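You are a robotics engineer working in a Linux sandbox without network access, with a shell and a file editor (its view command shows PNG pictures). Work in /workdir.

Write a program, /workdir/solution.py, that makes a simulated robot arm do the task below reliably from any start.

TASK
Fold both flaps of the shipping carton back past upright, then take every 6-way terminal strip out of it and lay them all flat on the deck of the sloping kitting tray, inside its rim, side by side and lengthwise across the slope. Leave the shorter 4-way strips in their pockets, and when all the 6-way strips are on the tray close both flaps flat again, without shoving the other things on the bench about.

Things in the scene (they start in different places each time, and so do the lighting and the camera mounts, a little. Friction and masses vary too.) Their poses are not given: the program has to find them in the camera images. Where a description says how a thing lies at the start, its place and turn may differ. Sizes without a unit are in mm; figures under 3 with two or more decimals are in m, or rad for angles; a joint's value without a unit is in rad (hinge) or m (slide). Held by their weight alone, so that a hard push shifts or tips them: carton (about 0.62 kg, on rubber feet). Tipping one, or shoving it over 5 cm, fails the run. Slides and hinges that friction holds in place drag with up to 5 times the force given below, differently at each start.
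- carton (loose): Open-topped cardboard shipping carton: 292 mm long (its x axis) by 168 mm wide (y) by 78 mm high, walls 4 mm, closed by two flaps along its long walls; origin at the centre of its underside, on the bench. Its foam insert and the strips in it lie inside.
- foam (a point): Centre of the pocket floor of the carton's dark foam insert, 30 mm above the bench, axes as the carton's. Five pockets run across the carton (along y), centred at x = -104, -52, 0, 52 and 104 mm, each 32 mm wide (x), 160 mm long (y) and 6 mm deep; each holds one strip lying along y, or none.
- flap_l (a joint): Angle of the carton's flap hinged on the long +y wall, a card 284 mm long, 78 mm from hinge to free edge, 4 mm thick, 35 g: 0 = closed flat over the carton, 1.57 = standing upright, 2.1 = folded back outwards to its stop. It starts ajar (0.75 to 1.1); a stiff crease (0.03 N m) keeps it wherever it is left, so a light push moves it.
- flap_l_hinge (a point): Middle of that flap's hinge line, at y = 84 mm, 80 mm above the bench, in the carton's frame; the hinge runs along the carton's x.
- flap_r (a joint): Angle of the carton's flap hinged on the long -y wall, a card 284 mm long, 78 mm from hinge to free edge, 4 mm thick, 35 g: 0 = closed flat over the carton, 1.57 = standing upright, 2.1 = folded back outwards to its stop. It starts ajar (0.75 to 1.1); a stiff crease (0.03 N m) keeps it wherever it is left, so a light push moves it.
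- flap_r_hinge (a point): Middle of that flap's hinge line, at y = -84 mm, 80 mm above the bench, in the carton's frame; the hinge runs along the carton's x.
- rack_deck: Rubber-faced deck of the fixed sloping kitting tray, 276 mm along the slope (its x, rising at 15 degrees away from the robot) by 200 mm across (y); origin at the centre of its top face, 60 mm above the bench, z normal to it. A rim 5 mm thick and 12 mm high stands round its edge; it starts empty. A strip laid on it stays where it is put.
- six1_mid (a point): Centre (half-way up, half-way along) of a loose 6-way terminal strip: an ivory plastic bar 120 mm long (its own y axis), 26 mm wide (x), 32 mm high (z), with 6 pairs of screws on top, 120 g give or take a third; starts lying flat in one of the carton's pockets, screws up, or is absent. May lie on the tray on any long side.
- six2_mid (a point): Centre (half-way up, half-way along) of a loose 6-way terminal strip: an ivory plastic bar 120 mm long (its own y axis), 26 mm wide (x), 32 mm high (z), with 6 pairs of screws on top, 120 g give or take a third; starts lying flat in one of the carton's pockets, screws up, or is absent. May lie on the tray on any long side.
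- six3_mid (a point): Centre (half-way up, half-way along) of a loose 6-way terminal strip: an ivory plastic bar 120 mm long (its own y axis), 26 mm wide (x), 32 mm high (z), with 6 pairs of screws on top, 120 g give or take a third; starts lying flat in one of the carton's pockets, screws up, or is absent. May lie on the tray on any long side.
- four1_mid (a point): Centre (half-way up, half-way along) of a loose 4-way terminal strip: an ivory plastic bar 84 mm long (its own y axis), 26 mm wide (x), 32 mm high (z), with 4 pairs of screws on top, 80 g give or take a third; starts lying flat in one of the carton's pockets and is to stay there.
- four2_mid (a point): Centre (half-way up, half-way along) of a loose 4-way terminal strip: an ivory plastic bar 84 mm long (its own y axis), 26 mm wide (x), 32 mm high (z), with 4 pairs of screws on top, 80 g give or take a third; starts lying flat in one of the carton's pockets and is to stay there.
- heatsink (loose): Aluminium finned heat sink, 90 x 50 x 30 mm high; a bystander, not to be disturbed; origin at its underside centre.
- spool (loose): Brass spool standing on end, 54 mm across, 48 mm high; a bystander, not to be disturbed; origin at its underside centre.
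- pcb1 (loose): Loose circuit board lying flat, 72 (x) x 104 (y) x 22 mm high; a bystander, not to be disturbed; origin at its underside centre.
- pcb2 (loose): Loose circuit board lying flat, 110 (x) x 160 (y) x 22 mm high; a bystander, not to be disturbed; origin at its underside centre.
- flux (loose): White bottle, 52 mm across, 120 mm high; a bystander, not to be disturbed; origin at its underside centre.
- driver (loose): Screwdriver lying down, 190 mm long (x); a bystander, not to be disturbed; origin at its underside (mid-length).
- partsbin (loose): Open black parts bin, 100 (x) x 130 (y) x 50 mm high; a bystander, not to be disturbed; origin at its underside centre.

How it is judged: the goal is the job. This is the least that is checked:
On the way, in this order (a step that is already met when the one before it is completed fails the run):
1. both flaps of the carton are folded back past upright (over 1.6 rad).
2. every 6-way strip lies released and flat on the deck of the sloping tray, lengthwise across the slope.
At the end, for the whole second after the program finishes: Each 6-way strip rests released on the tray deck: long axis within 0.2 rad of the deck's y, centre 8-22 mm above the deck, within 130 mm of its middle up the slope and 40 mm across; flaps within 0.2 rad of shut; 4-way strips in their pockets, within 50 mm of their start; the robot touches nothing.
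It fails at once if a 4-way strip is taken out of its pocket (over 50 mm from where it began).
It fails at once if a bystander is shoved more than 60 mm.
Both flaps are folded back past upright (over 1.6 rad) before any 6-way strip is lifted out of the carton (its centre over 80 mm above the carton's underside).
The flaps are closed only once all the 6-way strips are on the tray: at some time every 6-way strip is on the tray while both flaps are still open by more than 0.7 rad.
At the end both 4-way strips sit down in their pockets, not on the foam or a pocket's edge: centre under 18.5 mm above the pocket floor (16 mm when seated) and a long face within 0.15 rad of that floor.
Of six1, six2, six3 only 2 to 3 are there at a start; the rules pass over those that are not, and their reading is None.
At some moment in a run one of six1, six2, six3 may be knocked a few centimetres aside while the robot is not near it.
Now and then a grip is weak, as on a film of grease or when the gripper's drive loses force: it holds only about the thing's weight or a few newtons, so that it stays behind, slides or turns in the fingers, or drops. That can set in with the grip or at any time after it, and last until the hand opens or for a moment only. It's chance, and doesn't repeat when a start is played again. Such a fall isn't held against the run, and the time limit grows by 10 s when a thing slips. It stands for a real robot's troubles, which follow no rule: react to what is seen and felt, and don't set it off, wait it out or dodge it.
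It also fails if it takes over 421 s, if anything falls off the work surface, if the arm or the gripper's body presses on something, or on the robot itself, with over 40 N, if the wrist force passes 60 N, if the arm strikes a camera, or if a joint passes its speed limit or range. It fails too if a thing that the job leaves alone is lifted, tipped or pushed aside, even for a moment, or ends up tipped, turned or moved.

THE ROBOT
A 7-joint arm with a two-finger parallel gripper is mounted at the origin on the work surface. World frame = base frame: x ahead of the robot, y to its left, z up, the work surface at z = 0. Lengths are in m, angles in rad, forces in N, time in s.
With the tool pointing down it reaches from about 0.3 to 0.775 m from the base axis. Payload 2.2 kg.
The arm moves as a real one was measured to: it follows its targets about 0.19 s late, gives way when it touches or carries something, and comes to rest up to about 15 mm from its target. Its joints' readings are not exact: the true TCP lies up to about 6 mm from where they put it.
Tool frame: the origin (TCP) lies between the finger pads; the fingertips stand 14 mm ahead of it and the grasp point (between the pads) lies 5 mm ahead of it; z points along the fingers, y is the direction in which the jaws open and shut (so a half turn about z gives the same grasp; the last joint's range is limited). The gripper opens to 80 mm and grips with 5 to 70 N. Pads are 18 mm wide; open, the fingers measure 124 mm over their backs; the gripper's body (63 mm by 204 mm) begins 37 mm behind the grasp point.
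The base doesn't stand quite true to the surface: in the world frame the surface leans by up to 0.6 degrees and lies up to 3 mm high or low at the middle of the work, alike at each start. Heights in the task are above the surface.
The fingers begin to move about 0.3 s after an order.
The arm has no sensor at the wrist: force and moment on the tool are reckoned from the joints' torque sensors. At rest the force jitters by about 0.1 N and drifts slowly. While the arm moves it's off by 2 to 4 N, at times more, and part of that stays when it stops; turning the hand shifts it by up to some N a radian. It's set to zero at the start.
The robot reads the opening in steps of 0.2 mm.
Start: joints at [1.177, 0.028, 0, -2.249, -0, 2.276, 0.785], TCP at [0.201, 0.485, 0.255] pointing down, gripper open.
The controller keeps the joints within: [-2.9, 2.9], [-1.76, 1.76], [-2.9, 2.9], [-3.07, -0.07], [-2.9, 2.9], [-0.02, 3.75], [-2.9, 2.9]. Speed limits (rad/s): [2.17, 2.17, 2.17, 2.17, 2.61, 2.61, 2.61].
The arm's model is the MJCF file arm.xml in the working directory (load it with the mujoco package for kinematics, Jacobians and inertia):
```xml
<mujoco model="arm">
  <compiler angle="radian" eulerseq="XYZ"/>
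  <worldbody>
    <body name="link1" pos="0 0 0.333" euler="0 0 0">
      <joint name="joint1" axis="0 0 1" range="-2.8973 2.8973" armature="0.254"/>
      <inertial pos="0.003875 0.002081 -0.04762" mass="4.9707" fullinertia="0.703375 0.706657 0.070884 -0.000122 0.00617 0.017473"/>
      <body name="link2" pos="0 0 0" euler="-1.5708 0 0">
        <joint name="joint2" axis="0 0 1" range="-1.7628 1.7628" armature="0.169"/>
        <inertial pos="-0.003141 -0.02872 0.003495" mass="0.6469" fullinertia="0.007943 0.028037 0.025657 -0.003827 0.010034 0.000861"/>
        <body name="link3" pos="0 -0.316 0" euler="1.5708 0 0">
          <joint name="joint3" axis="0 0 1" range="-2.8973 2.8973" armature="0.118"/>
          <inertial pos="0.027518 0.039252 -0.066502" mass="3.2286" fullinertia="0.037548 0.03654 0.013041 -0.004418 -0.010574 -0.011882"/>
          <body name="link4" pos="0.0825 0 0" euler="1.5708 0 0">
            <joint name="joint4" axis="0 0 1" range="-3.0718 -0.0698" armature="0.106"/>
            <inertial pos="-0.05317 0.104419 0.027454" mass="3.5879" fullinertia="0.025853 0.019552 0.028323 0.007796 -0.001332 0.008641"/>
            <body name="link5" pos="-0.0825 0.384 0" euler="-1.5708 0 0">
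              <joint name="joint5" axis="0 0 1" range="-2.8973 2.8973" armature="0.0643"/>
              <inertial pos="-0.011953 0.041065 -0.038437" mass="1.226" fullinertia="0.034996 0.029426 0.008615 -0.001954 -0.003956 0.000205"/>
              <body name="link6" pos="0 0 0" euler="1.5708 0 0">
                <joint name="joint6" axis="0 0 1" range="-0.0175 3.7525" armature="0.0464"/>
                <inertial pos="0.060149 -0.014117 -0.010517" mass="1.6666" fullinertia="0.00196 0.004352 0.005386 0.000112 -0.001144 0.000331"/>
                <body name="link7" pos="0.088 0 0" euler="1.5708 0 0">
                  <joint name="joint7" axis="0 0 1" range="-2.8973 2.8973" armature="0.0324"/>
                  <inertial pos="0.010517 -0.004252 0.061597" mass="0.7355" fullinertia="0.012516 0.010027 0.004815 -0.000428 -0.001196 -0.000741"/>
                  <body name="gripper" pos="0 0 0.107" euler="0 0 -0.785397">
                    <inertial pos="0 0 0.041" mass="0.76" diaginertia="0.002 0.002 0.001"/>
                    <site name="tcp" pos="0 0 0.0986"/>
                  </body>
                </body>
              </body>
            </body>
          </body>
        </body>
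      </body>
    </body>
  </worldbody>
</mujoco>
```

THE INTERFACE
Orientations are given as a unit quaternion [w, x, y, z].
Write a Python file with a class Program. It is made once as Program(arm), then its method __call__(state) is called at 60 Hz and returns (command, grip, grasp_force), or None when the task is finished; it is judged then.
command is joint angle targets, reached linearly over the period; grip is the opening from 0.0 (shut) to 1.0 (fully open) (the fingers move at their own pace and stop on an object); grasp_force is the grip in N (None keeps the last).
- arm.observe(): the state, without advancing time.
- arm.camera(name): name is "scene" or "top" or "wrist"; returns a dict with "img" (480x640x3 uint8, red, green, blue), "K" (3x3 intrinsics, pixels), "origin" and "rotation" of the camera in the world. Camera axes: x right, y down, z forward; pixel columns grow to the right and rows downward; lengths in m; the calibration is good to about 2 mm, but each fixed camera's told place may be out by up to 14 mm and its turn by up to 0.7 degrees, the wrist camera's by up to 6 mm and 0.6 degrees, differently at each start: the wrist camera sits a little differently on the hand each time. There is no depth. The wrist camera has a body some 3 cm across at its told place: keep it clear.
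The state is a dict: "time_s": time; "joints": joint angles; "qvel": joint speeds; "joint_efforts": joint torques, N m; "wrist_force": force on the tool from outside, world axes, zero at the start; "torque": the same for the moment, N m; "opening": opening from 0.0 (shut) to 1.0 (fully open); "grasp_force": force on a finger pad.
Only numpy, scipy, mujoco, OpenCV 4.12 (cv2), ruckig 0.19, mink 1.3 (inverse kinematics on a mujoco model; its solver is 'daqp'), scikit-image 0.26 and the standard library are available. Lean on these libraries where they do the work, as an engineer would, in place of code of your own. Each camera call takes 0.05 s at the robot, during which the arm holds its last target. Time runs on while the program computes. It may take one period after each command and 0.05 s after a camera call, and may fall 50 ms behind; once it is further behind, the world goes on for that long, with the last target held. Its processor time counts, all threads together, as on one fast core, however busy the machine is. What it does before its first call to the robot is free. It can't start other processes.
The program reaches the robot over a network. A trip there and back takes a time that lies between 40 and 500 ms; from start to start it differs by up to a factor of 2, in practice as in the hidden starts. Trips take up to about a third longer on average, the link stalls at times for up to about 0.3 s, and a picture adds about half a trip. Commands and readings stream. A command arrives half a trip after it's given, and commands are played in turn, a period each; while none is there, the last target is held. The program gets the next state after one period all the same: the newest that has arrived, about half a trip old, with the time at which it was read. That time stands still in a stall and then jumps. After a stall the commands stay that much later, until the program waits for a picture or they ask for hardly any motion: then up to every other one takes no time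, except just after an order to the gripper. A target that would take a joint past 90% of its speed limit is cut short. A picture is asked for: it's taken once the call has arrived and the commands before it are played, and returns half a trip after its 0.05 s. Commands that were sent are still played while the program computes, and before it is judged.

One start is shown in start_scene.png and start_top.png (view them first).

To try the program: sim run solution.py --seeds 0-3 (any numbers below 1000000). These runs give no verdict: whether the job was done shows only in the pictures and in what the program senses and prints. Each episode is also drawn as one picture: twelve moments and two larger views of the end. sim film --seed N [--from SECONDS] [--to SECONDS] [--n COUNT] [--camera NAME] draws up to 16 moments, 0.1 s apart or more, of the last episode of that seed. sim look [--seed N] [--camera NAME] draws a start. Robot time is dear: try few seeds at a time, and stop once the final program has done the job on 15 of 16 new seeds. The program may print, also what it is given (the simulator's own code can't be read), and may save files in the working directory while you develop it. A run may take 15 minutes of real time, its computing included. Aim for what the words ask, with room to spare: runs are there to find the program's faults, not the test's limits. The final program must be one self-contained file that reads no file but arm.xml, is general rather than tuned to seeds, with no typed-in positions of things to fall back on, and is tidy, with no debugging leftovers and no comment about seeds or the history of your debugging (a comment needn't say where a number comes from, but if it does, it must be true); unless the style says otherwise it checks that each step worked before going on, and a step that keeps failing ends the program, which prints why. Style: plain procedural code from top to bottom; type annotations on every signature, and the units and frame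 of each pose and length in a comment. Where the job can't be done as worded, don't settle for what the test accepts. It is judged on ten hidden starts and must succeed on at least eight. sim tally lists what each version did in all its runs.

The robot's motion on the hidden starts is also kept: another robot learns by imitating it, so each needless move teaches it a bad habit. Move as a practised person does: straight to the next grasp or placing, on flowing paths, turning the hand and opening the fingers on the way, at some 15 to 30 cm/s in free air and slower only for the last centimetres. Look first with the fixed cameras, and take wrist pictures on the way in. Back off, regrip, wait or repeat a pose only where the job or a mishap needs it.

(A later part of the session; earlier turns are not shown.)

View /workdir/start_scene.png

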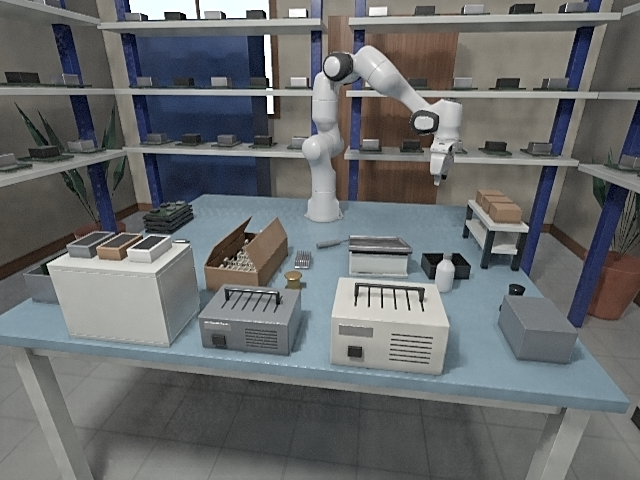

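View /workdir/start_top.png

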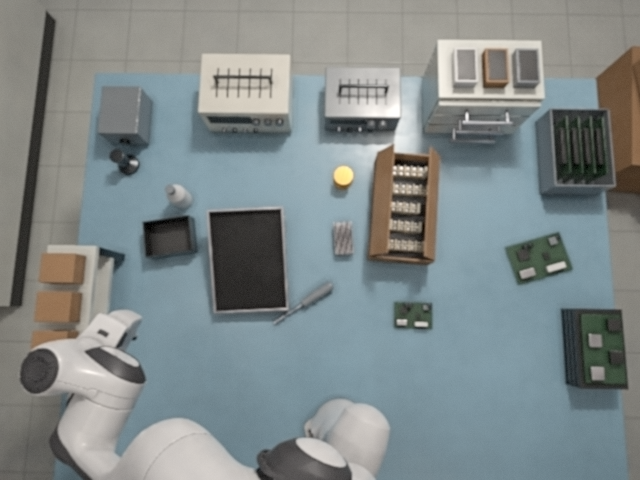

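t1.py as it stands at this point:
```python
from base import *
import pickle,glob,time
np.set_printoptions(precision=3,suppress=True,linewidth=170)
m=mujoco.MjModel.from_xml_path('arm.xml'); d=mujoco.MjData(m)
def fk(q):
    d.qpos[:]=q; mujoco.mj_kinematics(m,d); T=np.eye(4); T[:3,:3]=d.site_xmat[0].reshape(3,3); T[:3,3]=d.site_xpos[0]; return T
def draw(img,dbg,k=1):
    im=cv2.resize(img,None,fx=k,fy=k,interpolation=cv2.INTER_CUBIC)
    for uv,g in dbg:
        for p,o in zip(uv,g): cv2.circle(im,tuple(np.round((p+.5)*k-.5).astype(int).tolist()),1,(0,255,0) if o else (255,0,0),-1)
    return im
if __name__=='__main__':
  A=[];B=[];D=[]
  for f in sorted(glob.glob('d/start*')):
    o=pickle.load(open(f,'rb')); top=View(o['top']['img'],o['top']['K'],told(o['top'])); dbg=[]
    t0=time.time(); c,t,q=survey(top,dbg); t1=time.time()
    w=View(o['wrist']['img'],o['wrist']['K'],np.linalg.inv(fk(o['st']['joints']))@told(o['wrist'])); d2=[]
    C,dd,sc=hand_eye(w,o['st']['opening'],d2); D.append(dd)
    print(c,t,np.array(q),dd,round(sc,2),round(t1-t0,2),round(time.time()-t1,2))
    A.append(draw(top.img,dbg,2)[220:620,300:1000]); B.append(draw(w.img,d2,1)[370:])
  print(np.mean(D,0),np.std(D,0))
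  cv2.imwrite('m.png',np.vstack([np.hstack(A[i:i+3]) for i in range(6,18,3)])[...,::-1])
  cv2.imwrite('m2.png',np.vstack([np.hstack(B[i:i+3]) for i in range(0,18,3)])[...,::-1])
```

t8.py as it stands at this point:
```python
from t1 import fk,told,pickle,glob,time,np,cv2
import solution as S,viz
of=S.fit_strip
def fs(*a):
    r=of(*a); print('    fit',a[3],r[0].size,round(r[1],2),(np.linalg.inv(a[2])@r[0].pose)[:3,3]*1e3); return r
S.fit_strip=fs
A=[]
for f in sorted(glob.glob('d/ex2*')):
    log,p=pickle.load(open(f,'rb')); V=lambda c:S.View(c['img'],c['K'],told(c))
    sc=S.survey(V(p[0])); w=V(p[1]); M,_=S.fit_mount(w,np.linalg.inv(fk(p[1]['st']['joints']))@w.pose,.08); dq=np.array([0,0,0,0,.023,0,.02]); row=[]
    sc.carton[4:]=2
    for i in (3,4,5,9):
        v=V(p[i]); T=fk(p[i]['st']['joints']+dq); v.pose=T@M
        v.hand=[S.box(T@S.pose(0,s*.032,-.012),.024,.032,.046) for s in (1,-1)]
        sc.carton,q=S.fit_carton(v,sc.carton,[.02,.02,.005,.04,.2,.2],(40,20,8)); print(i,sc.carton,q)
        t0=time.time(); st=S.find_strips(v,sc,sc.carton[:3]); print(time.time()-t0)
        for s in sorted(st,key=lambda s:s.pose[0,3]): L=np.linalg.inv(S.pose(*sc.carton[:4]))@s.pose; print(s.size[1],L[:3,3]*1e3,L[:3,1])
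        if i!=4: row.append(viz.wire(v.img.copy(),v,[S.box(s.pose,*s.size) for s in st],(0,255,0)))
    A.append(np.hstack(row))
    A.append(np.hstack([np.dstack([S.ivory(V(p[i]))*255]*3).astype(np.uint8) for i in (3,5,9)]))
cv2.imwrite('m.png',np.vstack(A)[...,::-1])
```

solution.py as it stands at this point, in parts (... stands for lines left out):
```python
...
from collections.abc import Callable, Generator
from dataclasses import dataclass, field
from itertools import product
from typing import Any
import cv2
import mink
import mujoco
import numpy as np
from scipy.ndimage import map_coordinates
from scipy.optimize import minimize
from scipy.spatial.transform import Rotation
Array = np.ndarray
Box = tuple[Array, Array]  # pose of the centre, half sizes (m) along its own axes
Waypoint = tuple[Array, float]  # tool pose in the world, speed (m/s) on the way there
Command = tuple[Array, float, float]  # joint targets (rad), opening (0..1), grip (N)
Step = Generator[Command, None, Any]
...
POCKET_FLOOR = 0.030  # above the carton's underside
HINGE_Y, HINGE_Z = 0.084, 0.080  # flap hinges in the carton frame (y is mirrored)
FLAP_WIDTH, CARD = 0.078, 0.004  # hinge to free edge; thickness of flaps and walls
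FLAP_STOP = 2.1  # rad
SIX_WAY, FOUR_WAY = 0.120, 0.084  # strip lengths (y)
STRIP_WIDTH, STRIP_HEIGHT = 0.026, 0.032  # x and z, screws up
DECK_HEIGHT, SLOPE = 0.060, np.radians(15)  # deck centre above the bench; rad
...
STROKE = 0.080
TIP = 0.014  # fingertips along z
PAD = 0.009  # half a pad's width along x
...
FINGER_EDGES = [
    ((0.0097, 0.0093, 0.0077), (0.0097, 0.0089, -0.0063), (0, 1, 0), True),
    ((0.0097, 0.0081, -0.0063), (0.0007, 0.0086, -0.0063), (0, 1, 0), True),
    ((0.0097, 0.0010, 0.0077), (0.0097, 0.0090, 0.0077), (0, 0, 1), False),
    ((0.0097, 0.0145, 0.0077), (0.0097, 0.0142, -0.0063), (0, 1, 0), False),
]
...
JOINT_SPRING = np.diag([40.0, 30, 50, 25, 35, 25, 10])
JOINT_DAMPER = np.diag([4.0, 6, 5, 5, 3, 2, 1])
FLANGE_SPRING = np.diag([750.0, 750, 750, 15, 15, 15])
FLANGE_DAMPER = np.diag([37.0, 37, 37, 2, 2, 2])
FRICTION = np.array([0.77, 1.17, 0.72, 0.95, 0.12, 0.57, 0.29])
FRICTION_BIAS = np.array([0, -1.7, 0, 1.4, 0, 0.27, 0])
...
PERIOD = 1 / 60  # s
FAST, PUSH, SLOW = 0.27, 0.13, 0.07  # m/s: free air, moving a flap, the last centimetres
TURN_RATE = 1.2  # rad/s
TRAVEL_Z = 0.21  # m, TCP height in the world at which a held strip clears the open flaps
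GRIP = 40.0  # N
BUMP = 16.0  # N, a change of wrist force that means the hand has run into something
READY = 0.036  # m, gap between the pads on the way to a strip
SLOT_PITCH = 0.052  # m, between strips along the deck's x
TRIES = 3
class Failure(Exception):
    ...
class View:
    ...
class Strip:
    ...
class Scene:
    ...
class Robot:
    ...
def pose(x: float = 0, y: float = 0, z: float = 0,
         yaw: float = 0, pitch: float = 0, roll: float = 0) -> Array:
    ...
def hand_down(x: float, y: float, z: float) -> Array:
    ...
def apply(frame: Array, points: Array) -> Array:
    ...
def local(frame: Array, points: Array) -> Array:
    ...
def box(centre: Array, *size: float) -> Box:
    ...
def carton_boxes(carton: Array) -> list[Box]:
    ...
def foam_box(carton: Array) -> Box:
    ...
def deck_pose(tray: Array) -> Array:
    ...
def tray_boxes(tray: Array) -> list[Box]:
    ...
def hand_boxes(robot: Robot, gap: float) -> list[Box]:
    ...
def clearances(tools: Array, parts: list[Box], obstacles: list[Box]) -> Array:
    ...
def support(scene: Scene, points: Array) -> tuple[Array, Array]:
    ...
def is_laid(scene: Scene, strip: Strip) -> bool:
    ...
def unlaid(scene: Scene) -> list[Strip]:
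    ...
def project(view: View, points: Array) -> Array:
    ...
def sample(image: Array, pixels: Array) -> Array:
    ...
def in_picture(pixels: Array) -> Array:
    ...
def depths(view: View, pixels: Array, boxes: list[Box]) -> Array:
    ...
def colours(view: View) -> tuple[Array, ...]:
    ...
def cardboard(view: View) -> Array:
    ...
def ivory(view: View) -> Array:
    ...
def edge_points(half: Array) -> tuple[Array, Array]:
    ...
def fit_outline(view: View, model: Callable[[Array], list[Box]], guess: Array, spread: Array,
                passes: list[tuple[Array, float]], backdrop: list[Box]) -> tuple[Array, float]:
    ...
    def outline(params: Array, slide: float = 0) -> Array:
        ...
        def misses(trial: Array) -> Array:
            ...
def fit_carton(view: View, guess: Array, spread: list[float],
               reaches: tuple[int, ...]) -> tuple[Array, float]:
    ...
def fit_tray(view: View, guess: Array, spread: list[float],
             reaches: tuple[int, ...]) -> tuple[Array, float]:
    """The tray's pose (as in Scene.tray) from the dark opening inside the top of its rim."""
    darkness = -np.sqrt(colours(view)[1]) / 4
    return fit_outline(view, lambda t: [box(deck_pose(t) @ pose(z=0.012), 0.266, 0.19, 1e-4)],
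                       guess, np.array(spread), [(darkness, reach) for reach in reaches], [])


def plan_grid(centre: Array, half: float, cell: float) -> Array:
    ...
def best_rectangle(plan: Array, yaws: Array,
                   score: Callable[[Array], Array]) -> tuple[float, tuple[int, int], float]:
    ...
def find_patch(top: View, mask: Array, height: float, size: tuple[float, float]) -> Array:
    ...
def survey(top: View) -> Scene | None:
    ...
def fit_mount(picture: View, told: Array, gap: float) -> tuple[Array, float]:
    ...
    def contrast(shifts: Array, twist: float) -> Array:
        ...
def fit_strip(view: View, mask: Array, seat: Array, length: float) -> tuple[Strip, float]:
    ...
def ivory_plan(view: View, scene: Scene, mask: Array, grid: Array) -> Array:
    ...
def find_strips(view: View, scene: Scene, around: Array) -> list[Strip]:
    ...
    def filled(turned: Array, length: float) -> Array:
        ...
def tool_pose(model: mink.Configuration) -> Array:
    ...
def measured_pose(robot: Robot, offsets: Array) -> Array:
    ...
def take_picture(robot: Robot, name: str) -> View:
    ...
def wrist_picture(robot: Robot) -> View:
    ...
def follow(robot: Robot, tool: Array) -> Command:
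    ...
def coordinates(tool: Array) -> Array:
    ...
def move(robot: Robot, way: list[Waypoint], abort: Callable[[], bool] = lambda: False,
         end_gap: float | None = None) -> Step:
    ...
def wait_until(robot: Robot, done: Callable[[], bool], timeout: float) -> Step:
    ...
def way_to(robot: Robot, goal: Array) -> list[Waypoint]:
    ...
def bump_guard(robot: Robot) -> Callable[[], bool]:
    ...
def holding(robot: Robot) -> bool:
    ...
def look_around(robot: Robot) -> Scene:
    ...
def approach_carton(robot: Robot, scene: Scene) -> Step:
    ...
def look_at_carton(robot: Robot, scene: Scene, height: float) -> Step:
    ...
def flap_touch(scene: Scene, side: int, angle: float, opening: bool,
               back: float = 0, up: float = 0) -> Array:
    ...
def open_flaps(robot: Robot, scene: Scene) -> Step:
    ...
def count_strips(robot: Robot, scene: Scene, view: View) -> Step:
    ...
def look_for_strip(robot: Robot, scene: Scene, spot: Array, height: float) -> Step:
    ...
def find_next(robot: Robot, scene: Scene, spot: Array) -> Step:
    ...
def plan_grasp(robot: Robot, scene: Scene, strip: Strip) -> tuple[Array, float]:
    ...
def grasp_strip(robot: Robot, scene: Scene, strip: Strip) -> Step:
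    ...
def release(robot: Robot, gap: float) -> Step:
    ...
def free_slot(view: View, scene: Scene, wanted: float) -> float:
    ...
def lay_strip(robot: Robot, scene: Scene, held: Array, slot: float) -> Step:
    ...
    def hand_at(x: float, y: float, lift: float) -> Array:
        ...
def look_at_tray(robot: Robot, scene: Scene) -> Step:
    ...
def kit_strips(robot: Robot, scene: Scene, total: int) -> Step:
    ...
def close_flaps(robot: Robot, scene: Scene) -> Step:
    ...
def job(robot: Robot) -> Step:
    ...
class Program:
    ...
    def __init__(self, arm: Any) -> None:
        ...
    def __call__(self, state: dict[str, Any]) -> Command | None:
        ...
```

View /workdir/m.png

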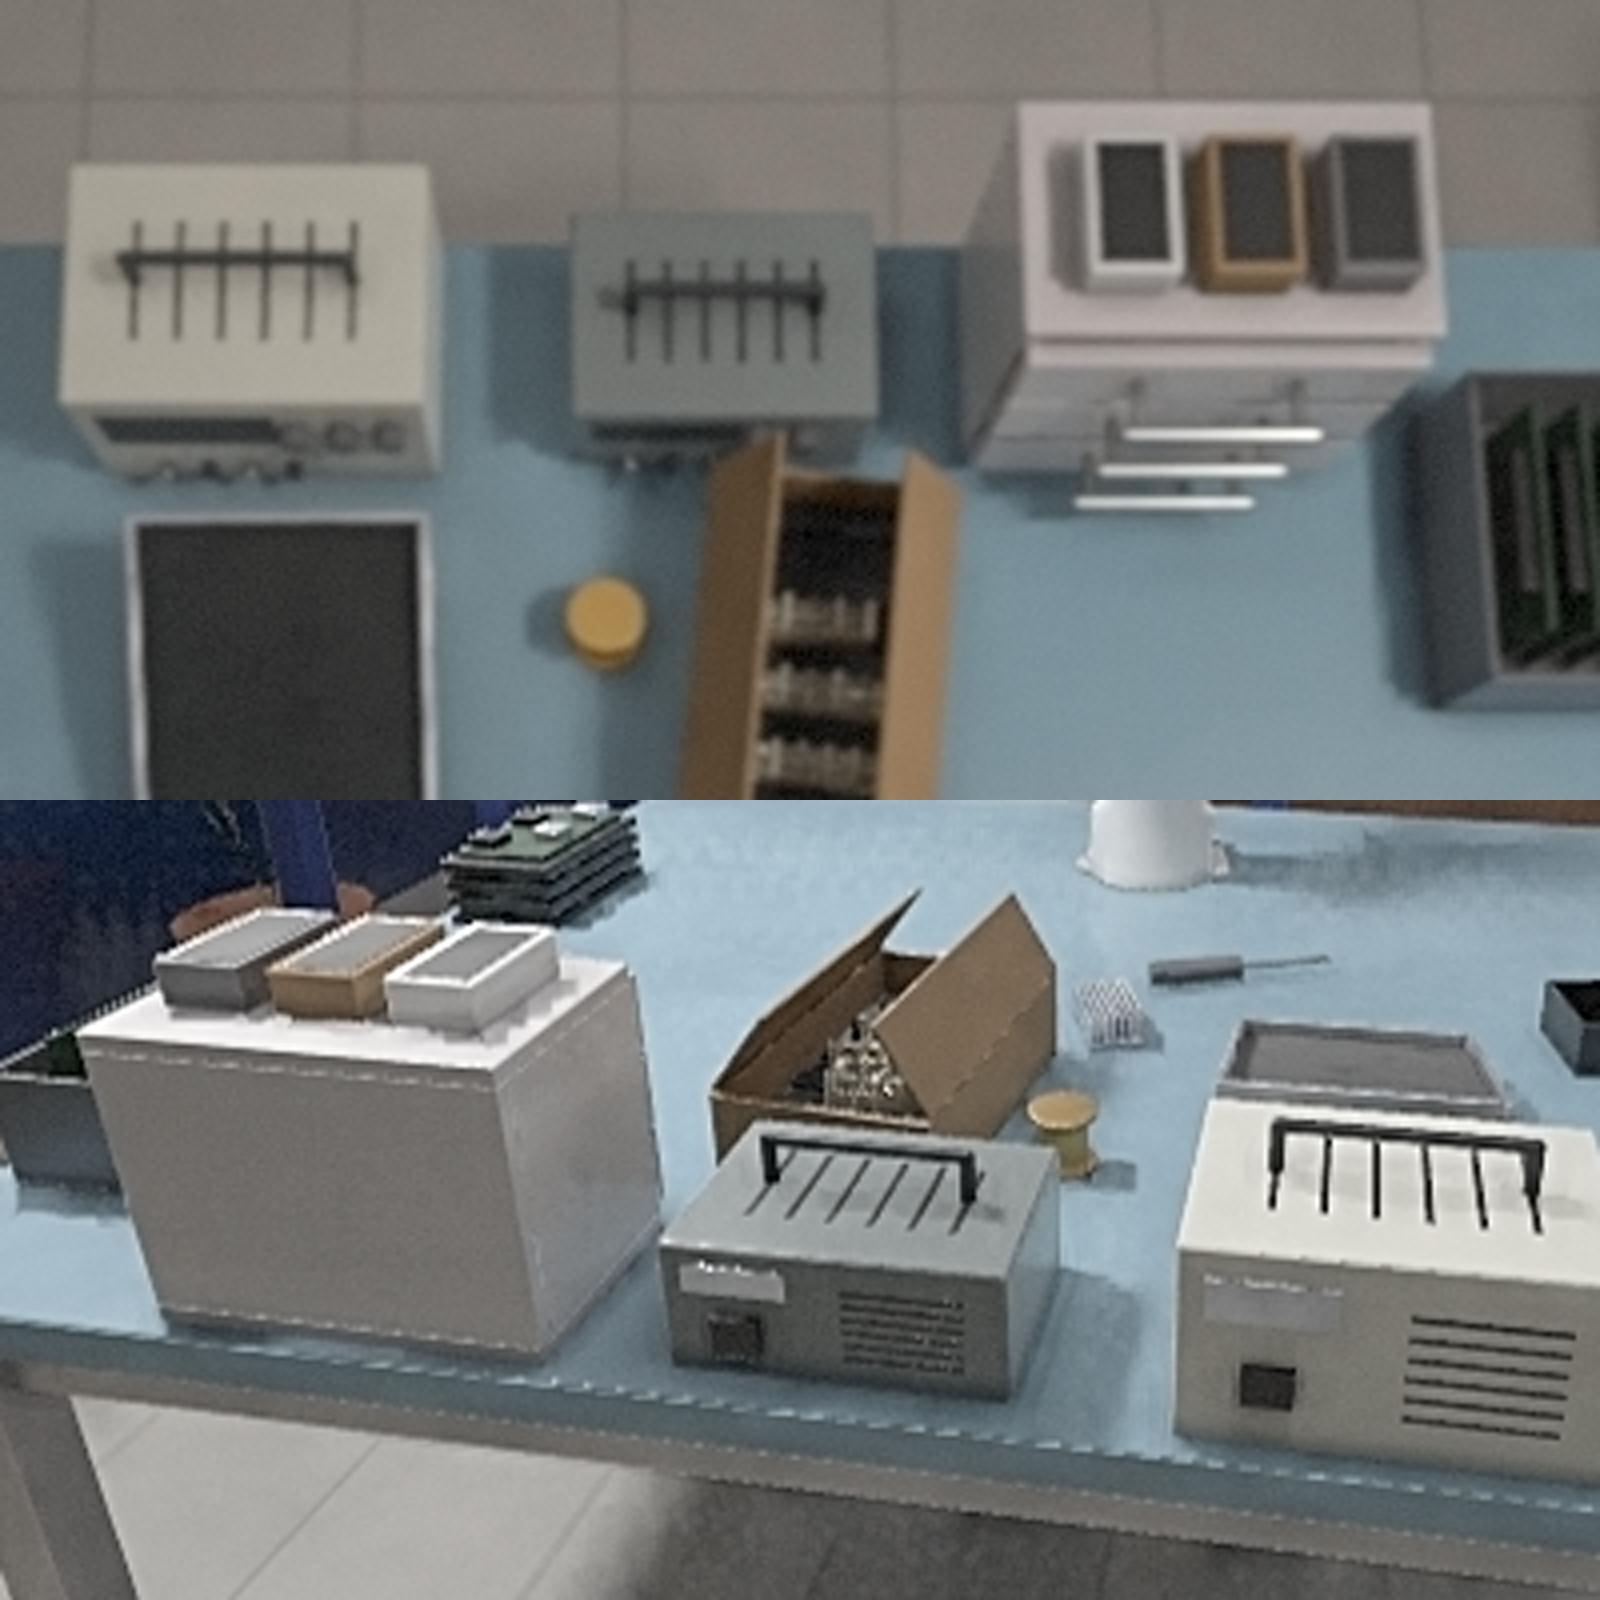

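```bash
cd /workdir; python - <<'E'
s=open('solution.py').read()
s=s.replace('''    return fit_outline(view, lambda t: [box(deck_pose(t) @ pose(z=0.012), 0.266, 0.19, 1e-4)],
                       guess, np.array(spread), [(darkness, reach) for reach in reaches], [])
''','''    pixel = np.linalg.norm(view.pose[:3, 3] - guess[:3]) / view.K[0, 0]  # m at the tray

    def opening(params: Array) -> list[Box]:
        """The last parameter is how far (m) the rim's glare spreads into the opening."""
        return [box(deck_pose(params[:4]) @ pose(z=0.012),
                    0.266 - 2 * params[4], 0.19 - 2 * params[4], 1e-4)]

    params, found = fit_outline(view, opening, np.r_[guess, pixel / 2], np.r_[spread, pixel / 2],
                                [(darkness, reach) for reach in reaches], [])
    return params[:4], found
''')
open('solution.py','w').write(s)
E
cat > t9.py <<'E'
from t1 import fk,told,pickle,glob,time,np,cv2
import solution as S
of=S.fit_outline
def fo(*a):
    r=of(*a); print(r[0],round(r[1],2),end=' '); return r
S.fit_outline=fo
for f in sorted(glob.glob('d/start*')):
    o=pickle.load(open(f,'rb')); V=lambda c:S.View(c['img'],c['K'],told(c)); t0=time.time(); S.survey(V(o['top'])); w=V(o['wrist'])
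    M,q=S.fit_mount(w,np.linalg.inv(fk(o['st']['joints']))@w.pose,.08); print(M[:3,3]*1e3,round(q,2),round(time.time()-t0,2))
E
export OMP_NUM_THREADS=1; python t9.py; python t8.py >/dev/null
```

View /workdir/m.png

```text
[ 0.576  0.174  0.001 -0.123  0.885  0.789] 0.87 [ 0.624 -0.076  0.06   0.06   0.001] 1.0 [ 84.965  -3.331 -78.614] 0.65 0.24
[ 0.538 -0.094 -0.001  0.113  0.888  0.973] 0.9 [ 0.573  0.136  0.06  -0.034  0.001] 1.0 [ 84.516   2.534 -79.747] 0.69 0.17
[ 0.505  0.239 -0.001 -0.115  1.008  0.927] 0.96 [ 0.577 -0.274  0.06  -0.101  0.001] 1.0 [ 81.528  -1.526 -85.493] 0.68 0.17
[ 0.513 -0.16  -0.    -0.065  0.854  0.774] 0.9 [ 0.566  0.33   0.06  -0.158  0.001] 1.0 [ 78.233  -3.293 -83.688] 0.65 0.18
[ 0.522 -0.207 -0.    -0.063  0.795  0.931] 0.89 [0.453 0.316 0.06  0.102 0.001] 1.0 [ 81.937   0.068 -79.56 ] 0.73 0.17
[ 0.588  0.17   0.001 -0.023  1.028  0.896] 0.9 [ 0.495 -0.184  0.06  -0.041  0.001] 1.0 [ 81.747  -3.447 -76.505] 0.75 0.18
[ 0.601 -0.104  0.001  0.053  0.857  0.966] 0.91 [0.604 0.268 0.06  0.12  0.001] 1.0 [ 82.11   -3.903 -79.11 ] 0.69 0.18
[0.49  0.323 0.001 0.062 0.758 0.827] 0.97 [ 0.636 -0.15   0.06  -0.042  0.001] 1.0 [ 83.536   0.366 -79.303] 0.71 0.19
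[ 0.522  0.179 -0.    -0.089  0.901  0.827] 0.98 [ 0.598 -0.219  0.06   0.095  0.001] 1.0 [ 86.118   2.353 -83.522] 0.75 0.19
[ 0.471  0.3   -0.    -0.114  0.977  0.862] 0.98 [ 0.446 -0.296  0.06  -0.104  0.001] 1.0 [ 86.722  -2.97  -81.795] 0.6 0.18
[ 0.478 -0.311 -0.001 -0.082  0.784  0.775] 0.9 [ 0.513  0.285  0.06  -0.129  0.001] 1.0 [ 79.908  -1.42  -77.308] 0.77 0.21
[ 0.442 -0.274  0.001  0.1    1.002  0.833] 0.98 [0.614 0.225 0.06  0.073 0.001] 1.0 [ 84.747  -3.21  -79.593] 0.65 0.2
[ 0.513 -0.281  0.002 -0.061  0.891  0.903] 0.96 [ 0.597  0.201  0.06  -0.151  0.001] 1.0 [ 82.089  -4.692 -78.037] 0.73 0.18
[ 0.499  0.209  0.001 -0.106  0.754  0.81 ] 0.99 [ 0.49  -0.278  0.06  -0.043  0.001] 1.0 [ 80.62    3.662 -77.286] 0.66 0.18
[ 0.453 -0.237  0.001 -0.037  0.801  1.011] 0.95 [0.456 0.233 0.06  0.103 0.001] 1.0 [ 84.659  -1.024 -77.044] 0.58 0.19
[ 0.583  0.136 -0.    -0.035  0.791  0.954] 0.91 [ 0.538 -0.315  0.06   0.038  0.001] 1.0 [ 78.276  -0.724 -77.292] 0.65 0.19
[ 0.491 -0.252 -0.001 -0.097  0.866  0.99 ] 0.96 [0.608 0.244 0.06  0.013 0.001] 1.0 [ 85.056  -2.797 -76.357] 0.72 0.19
[ 0.655 -0.097 -0.001 -0.098  0.972  0.869] 0.95 [0.626 0.26  0.06  0.018 0.001] 1.0 [ 83.698   0.527 -80.125] 0.64 0.19
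```

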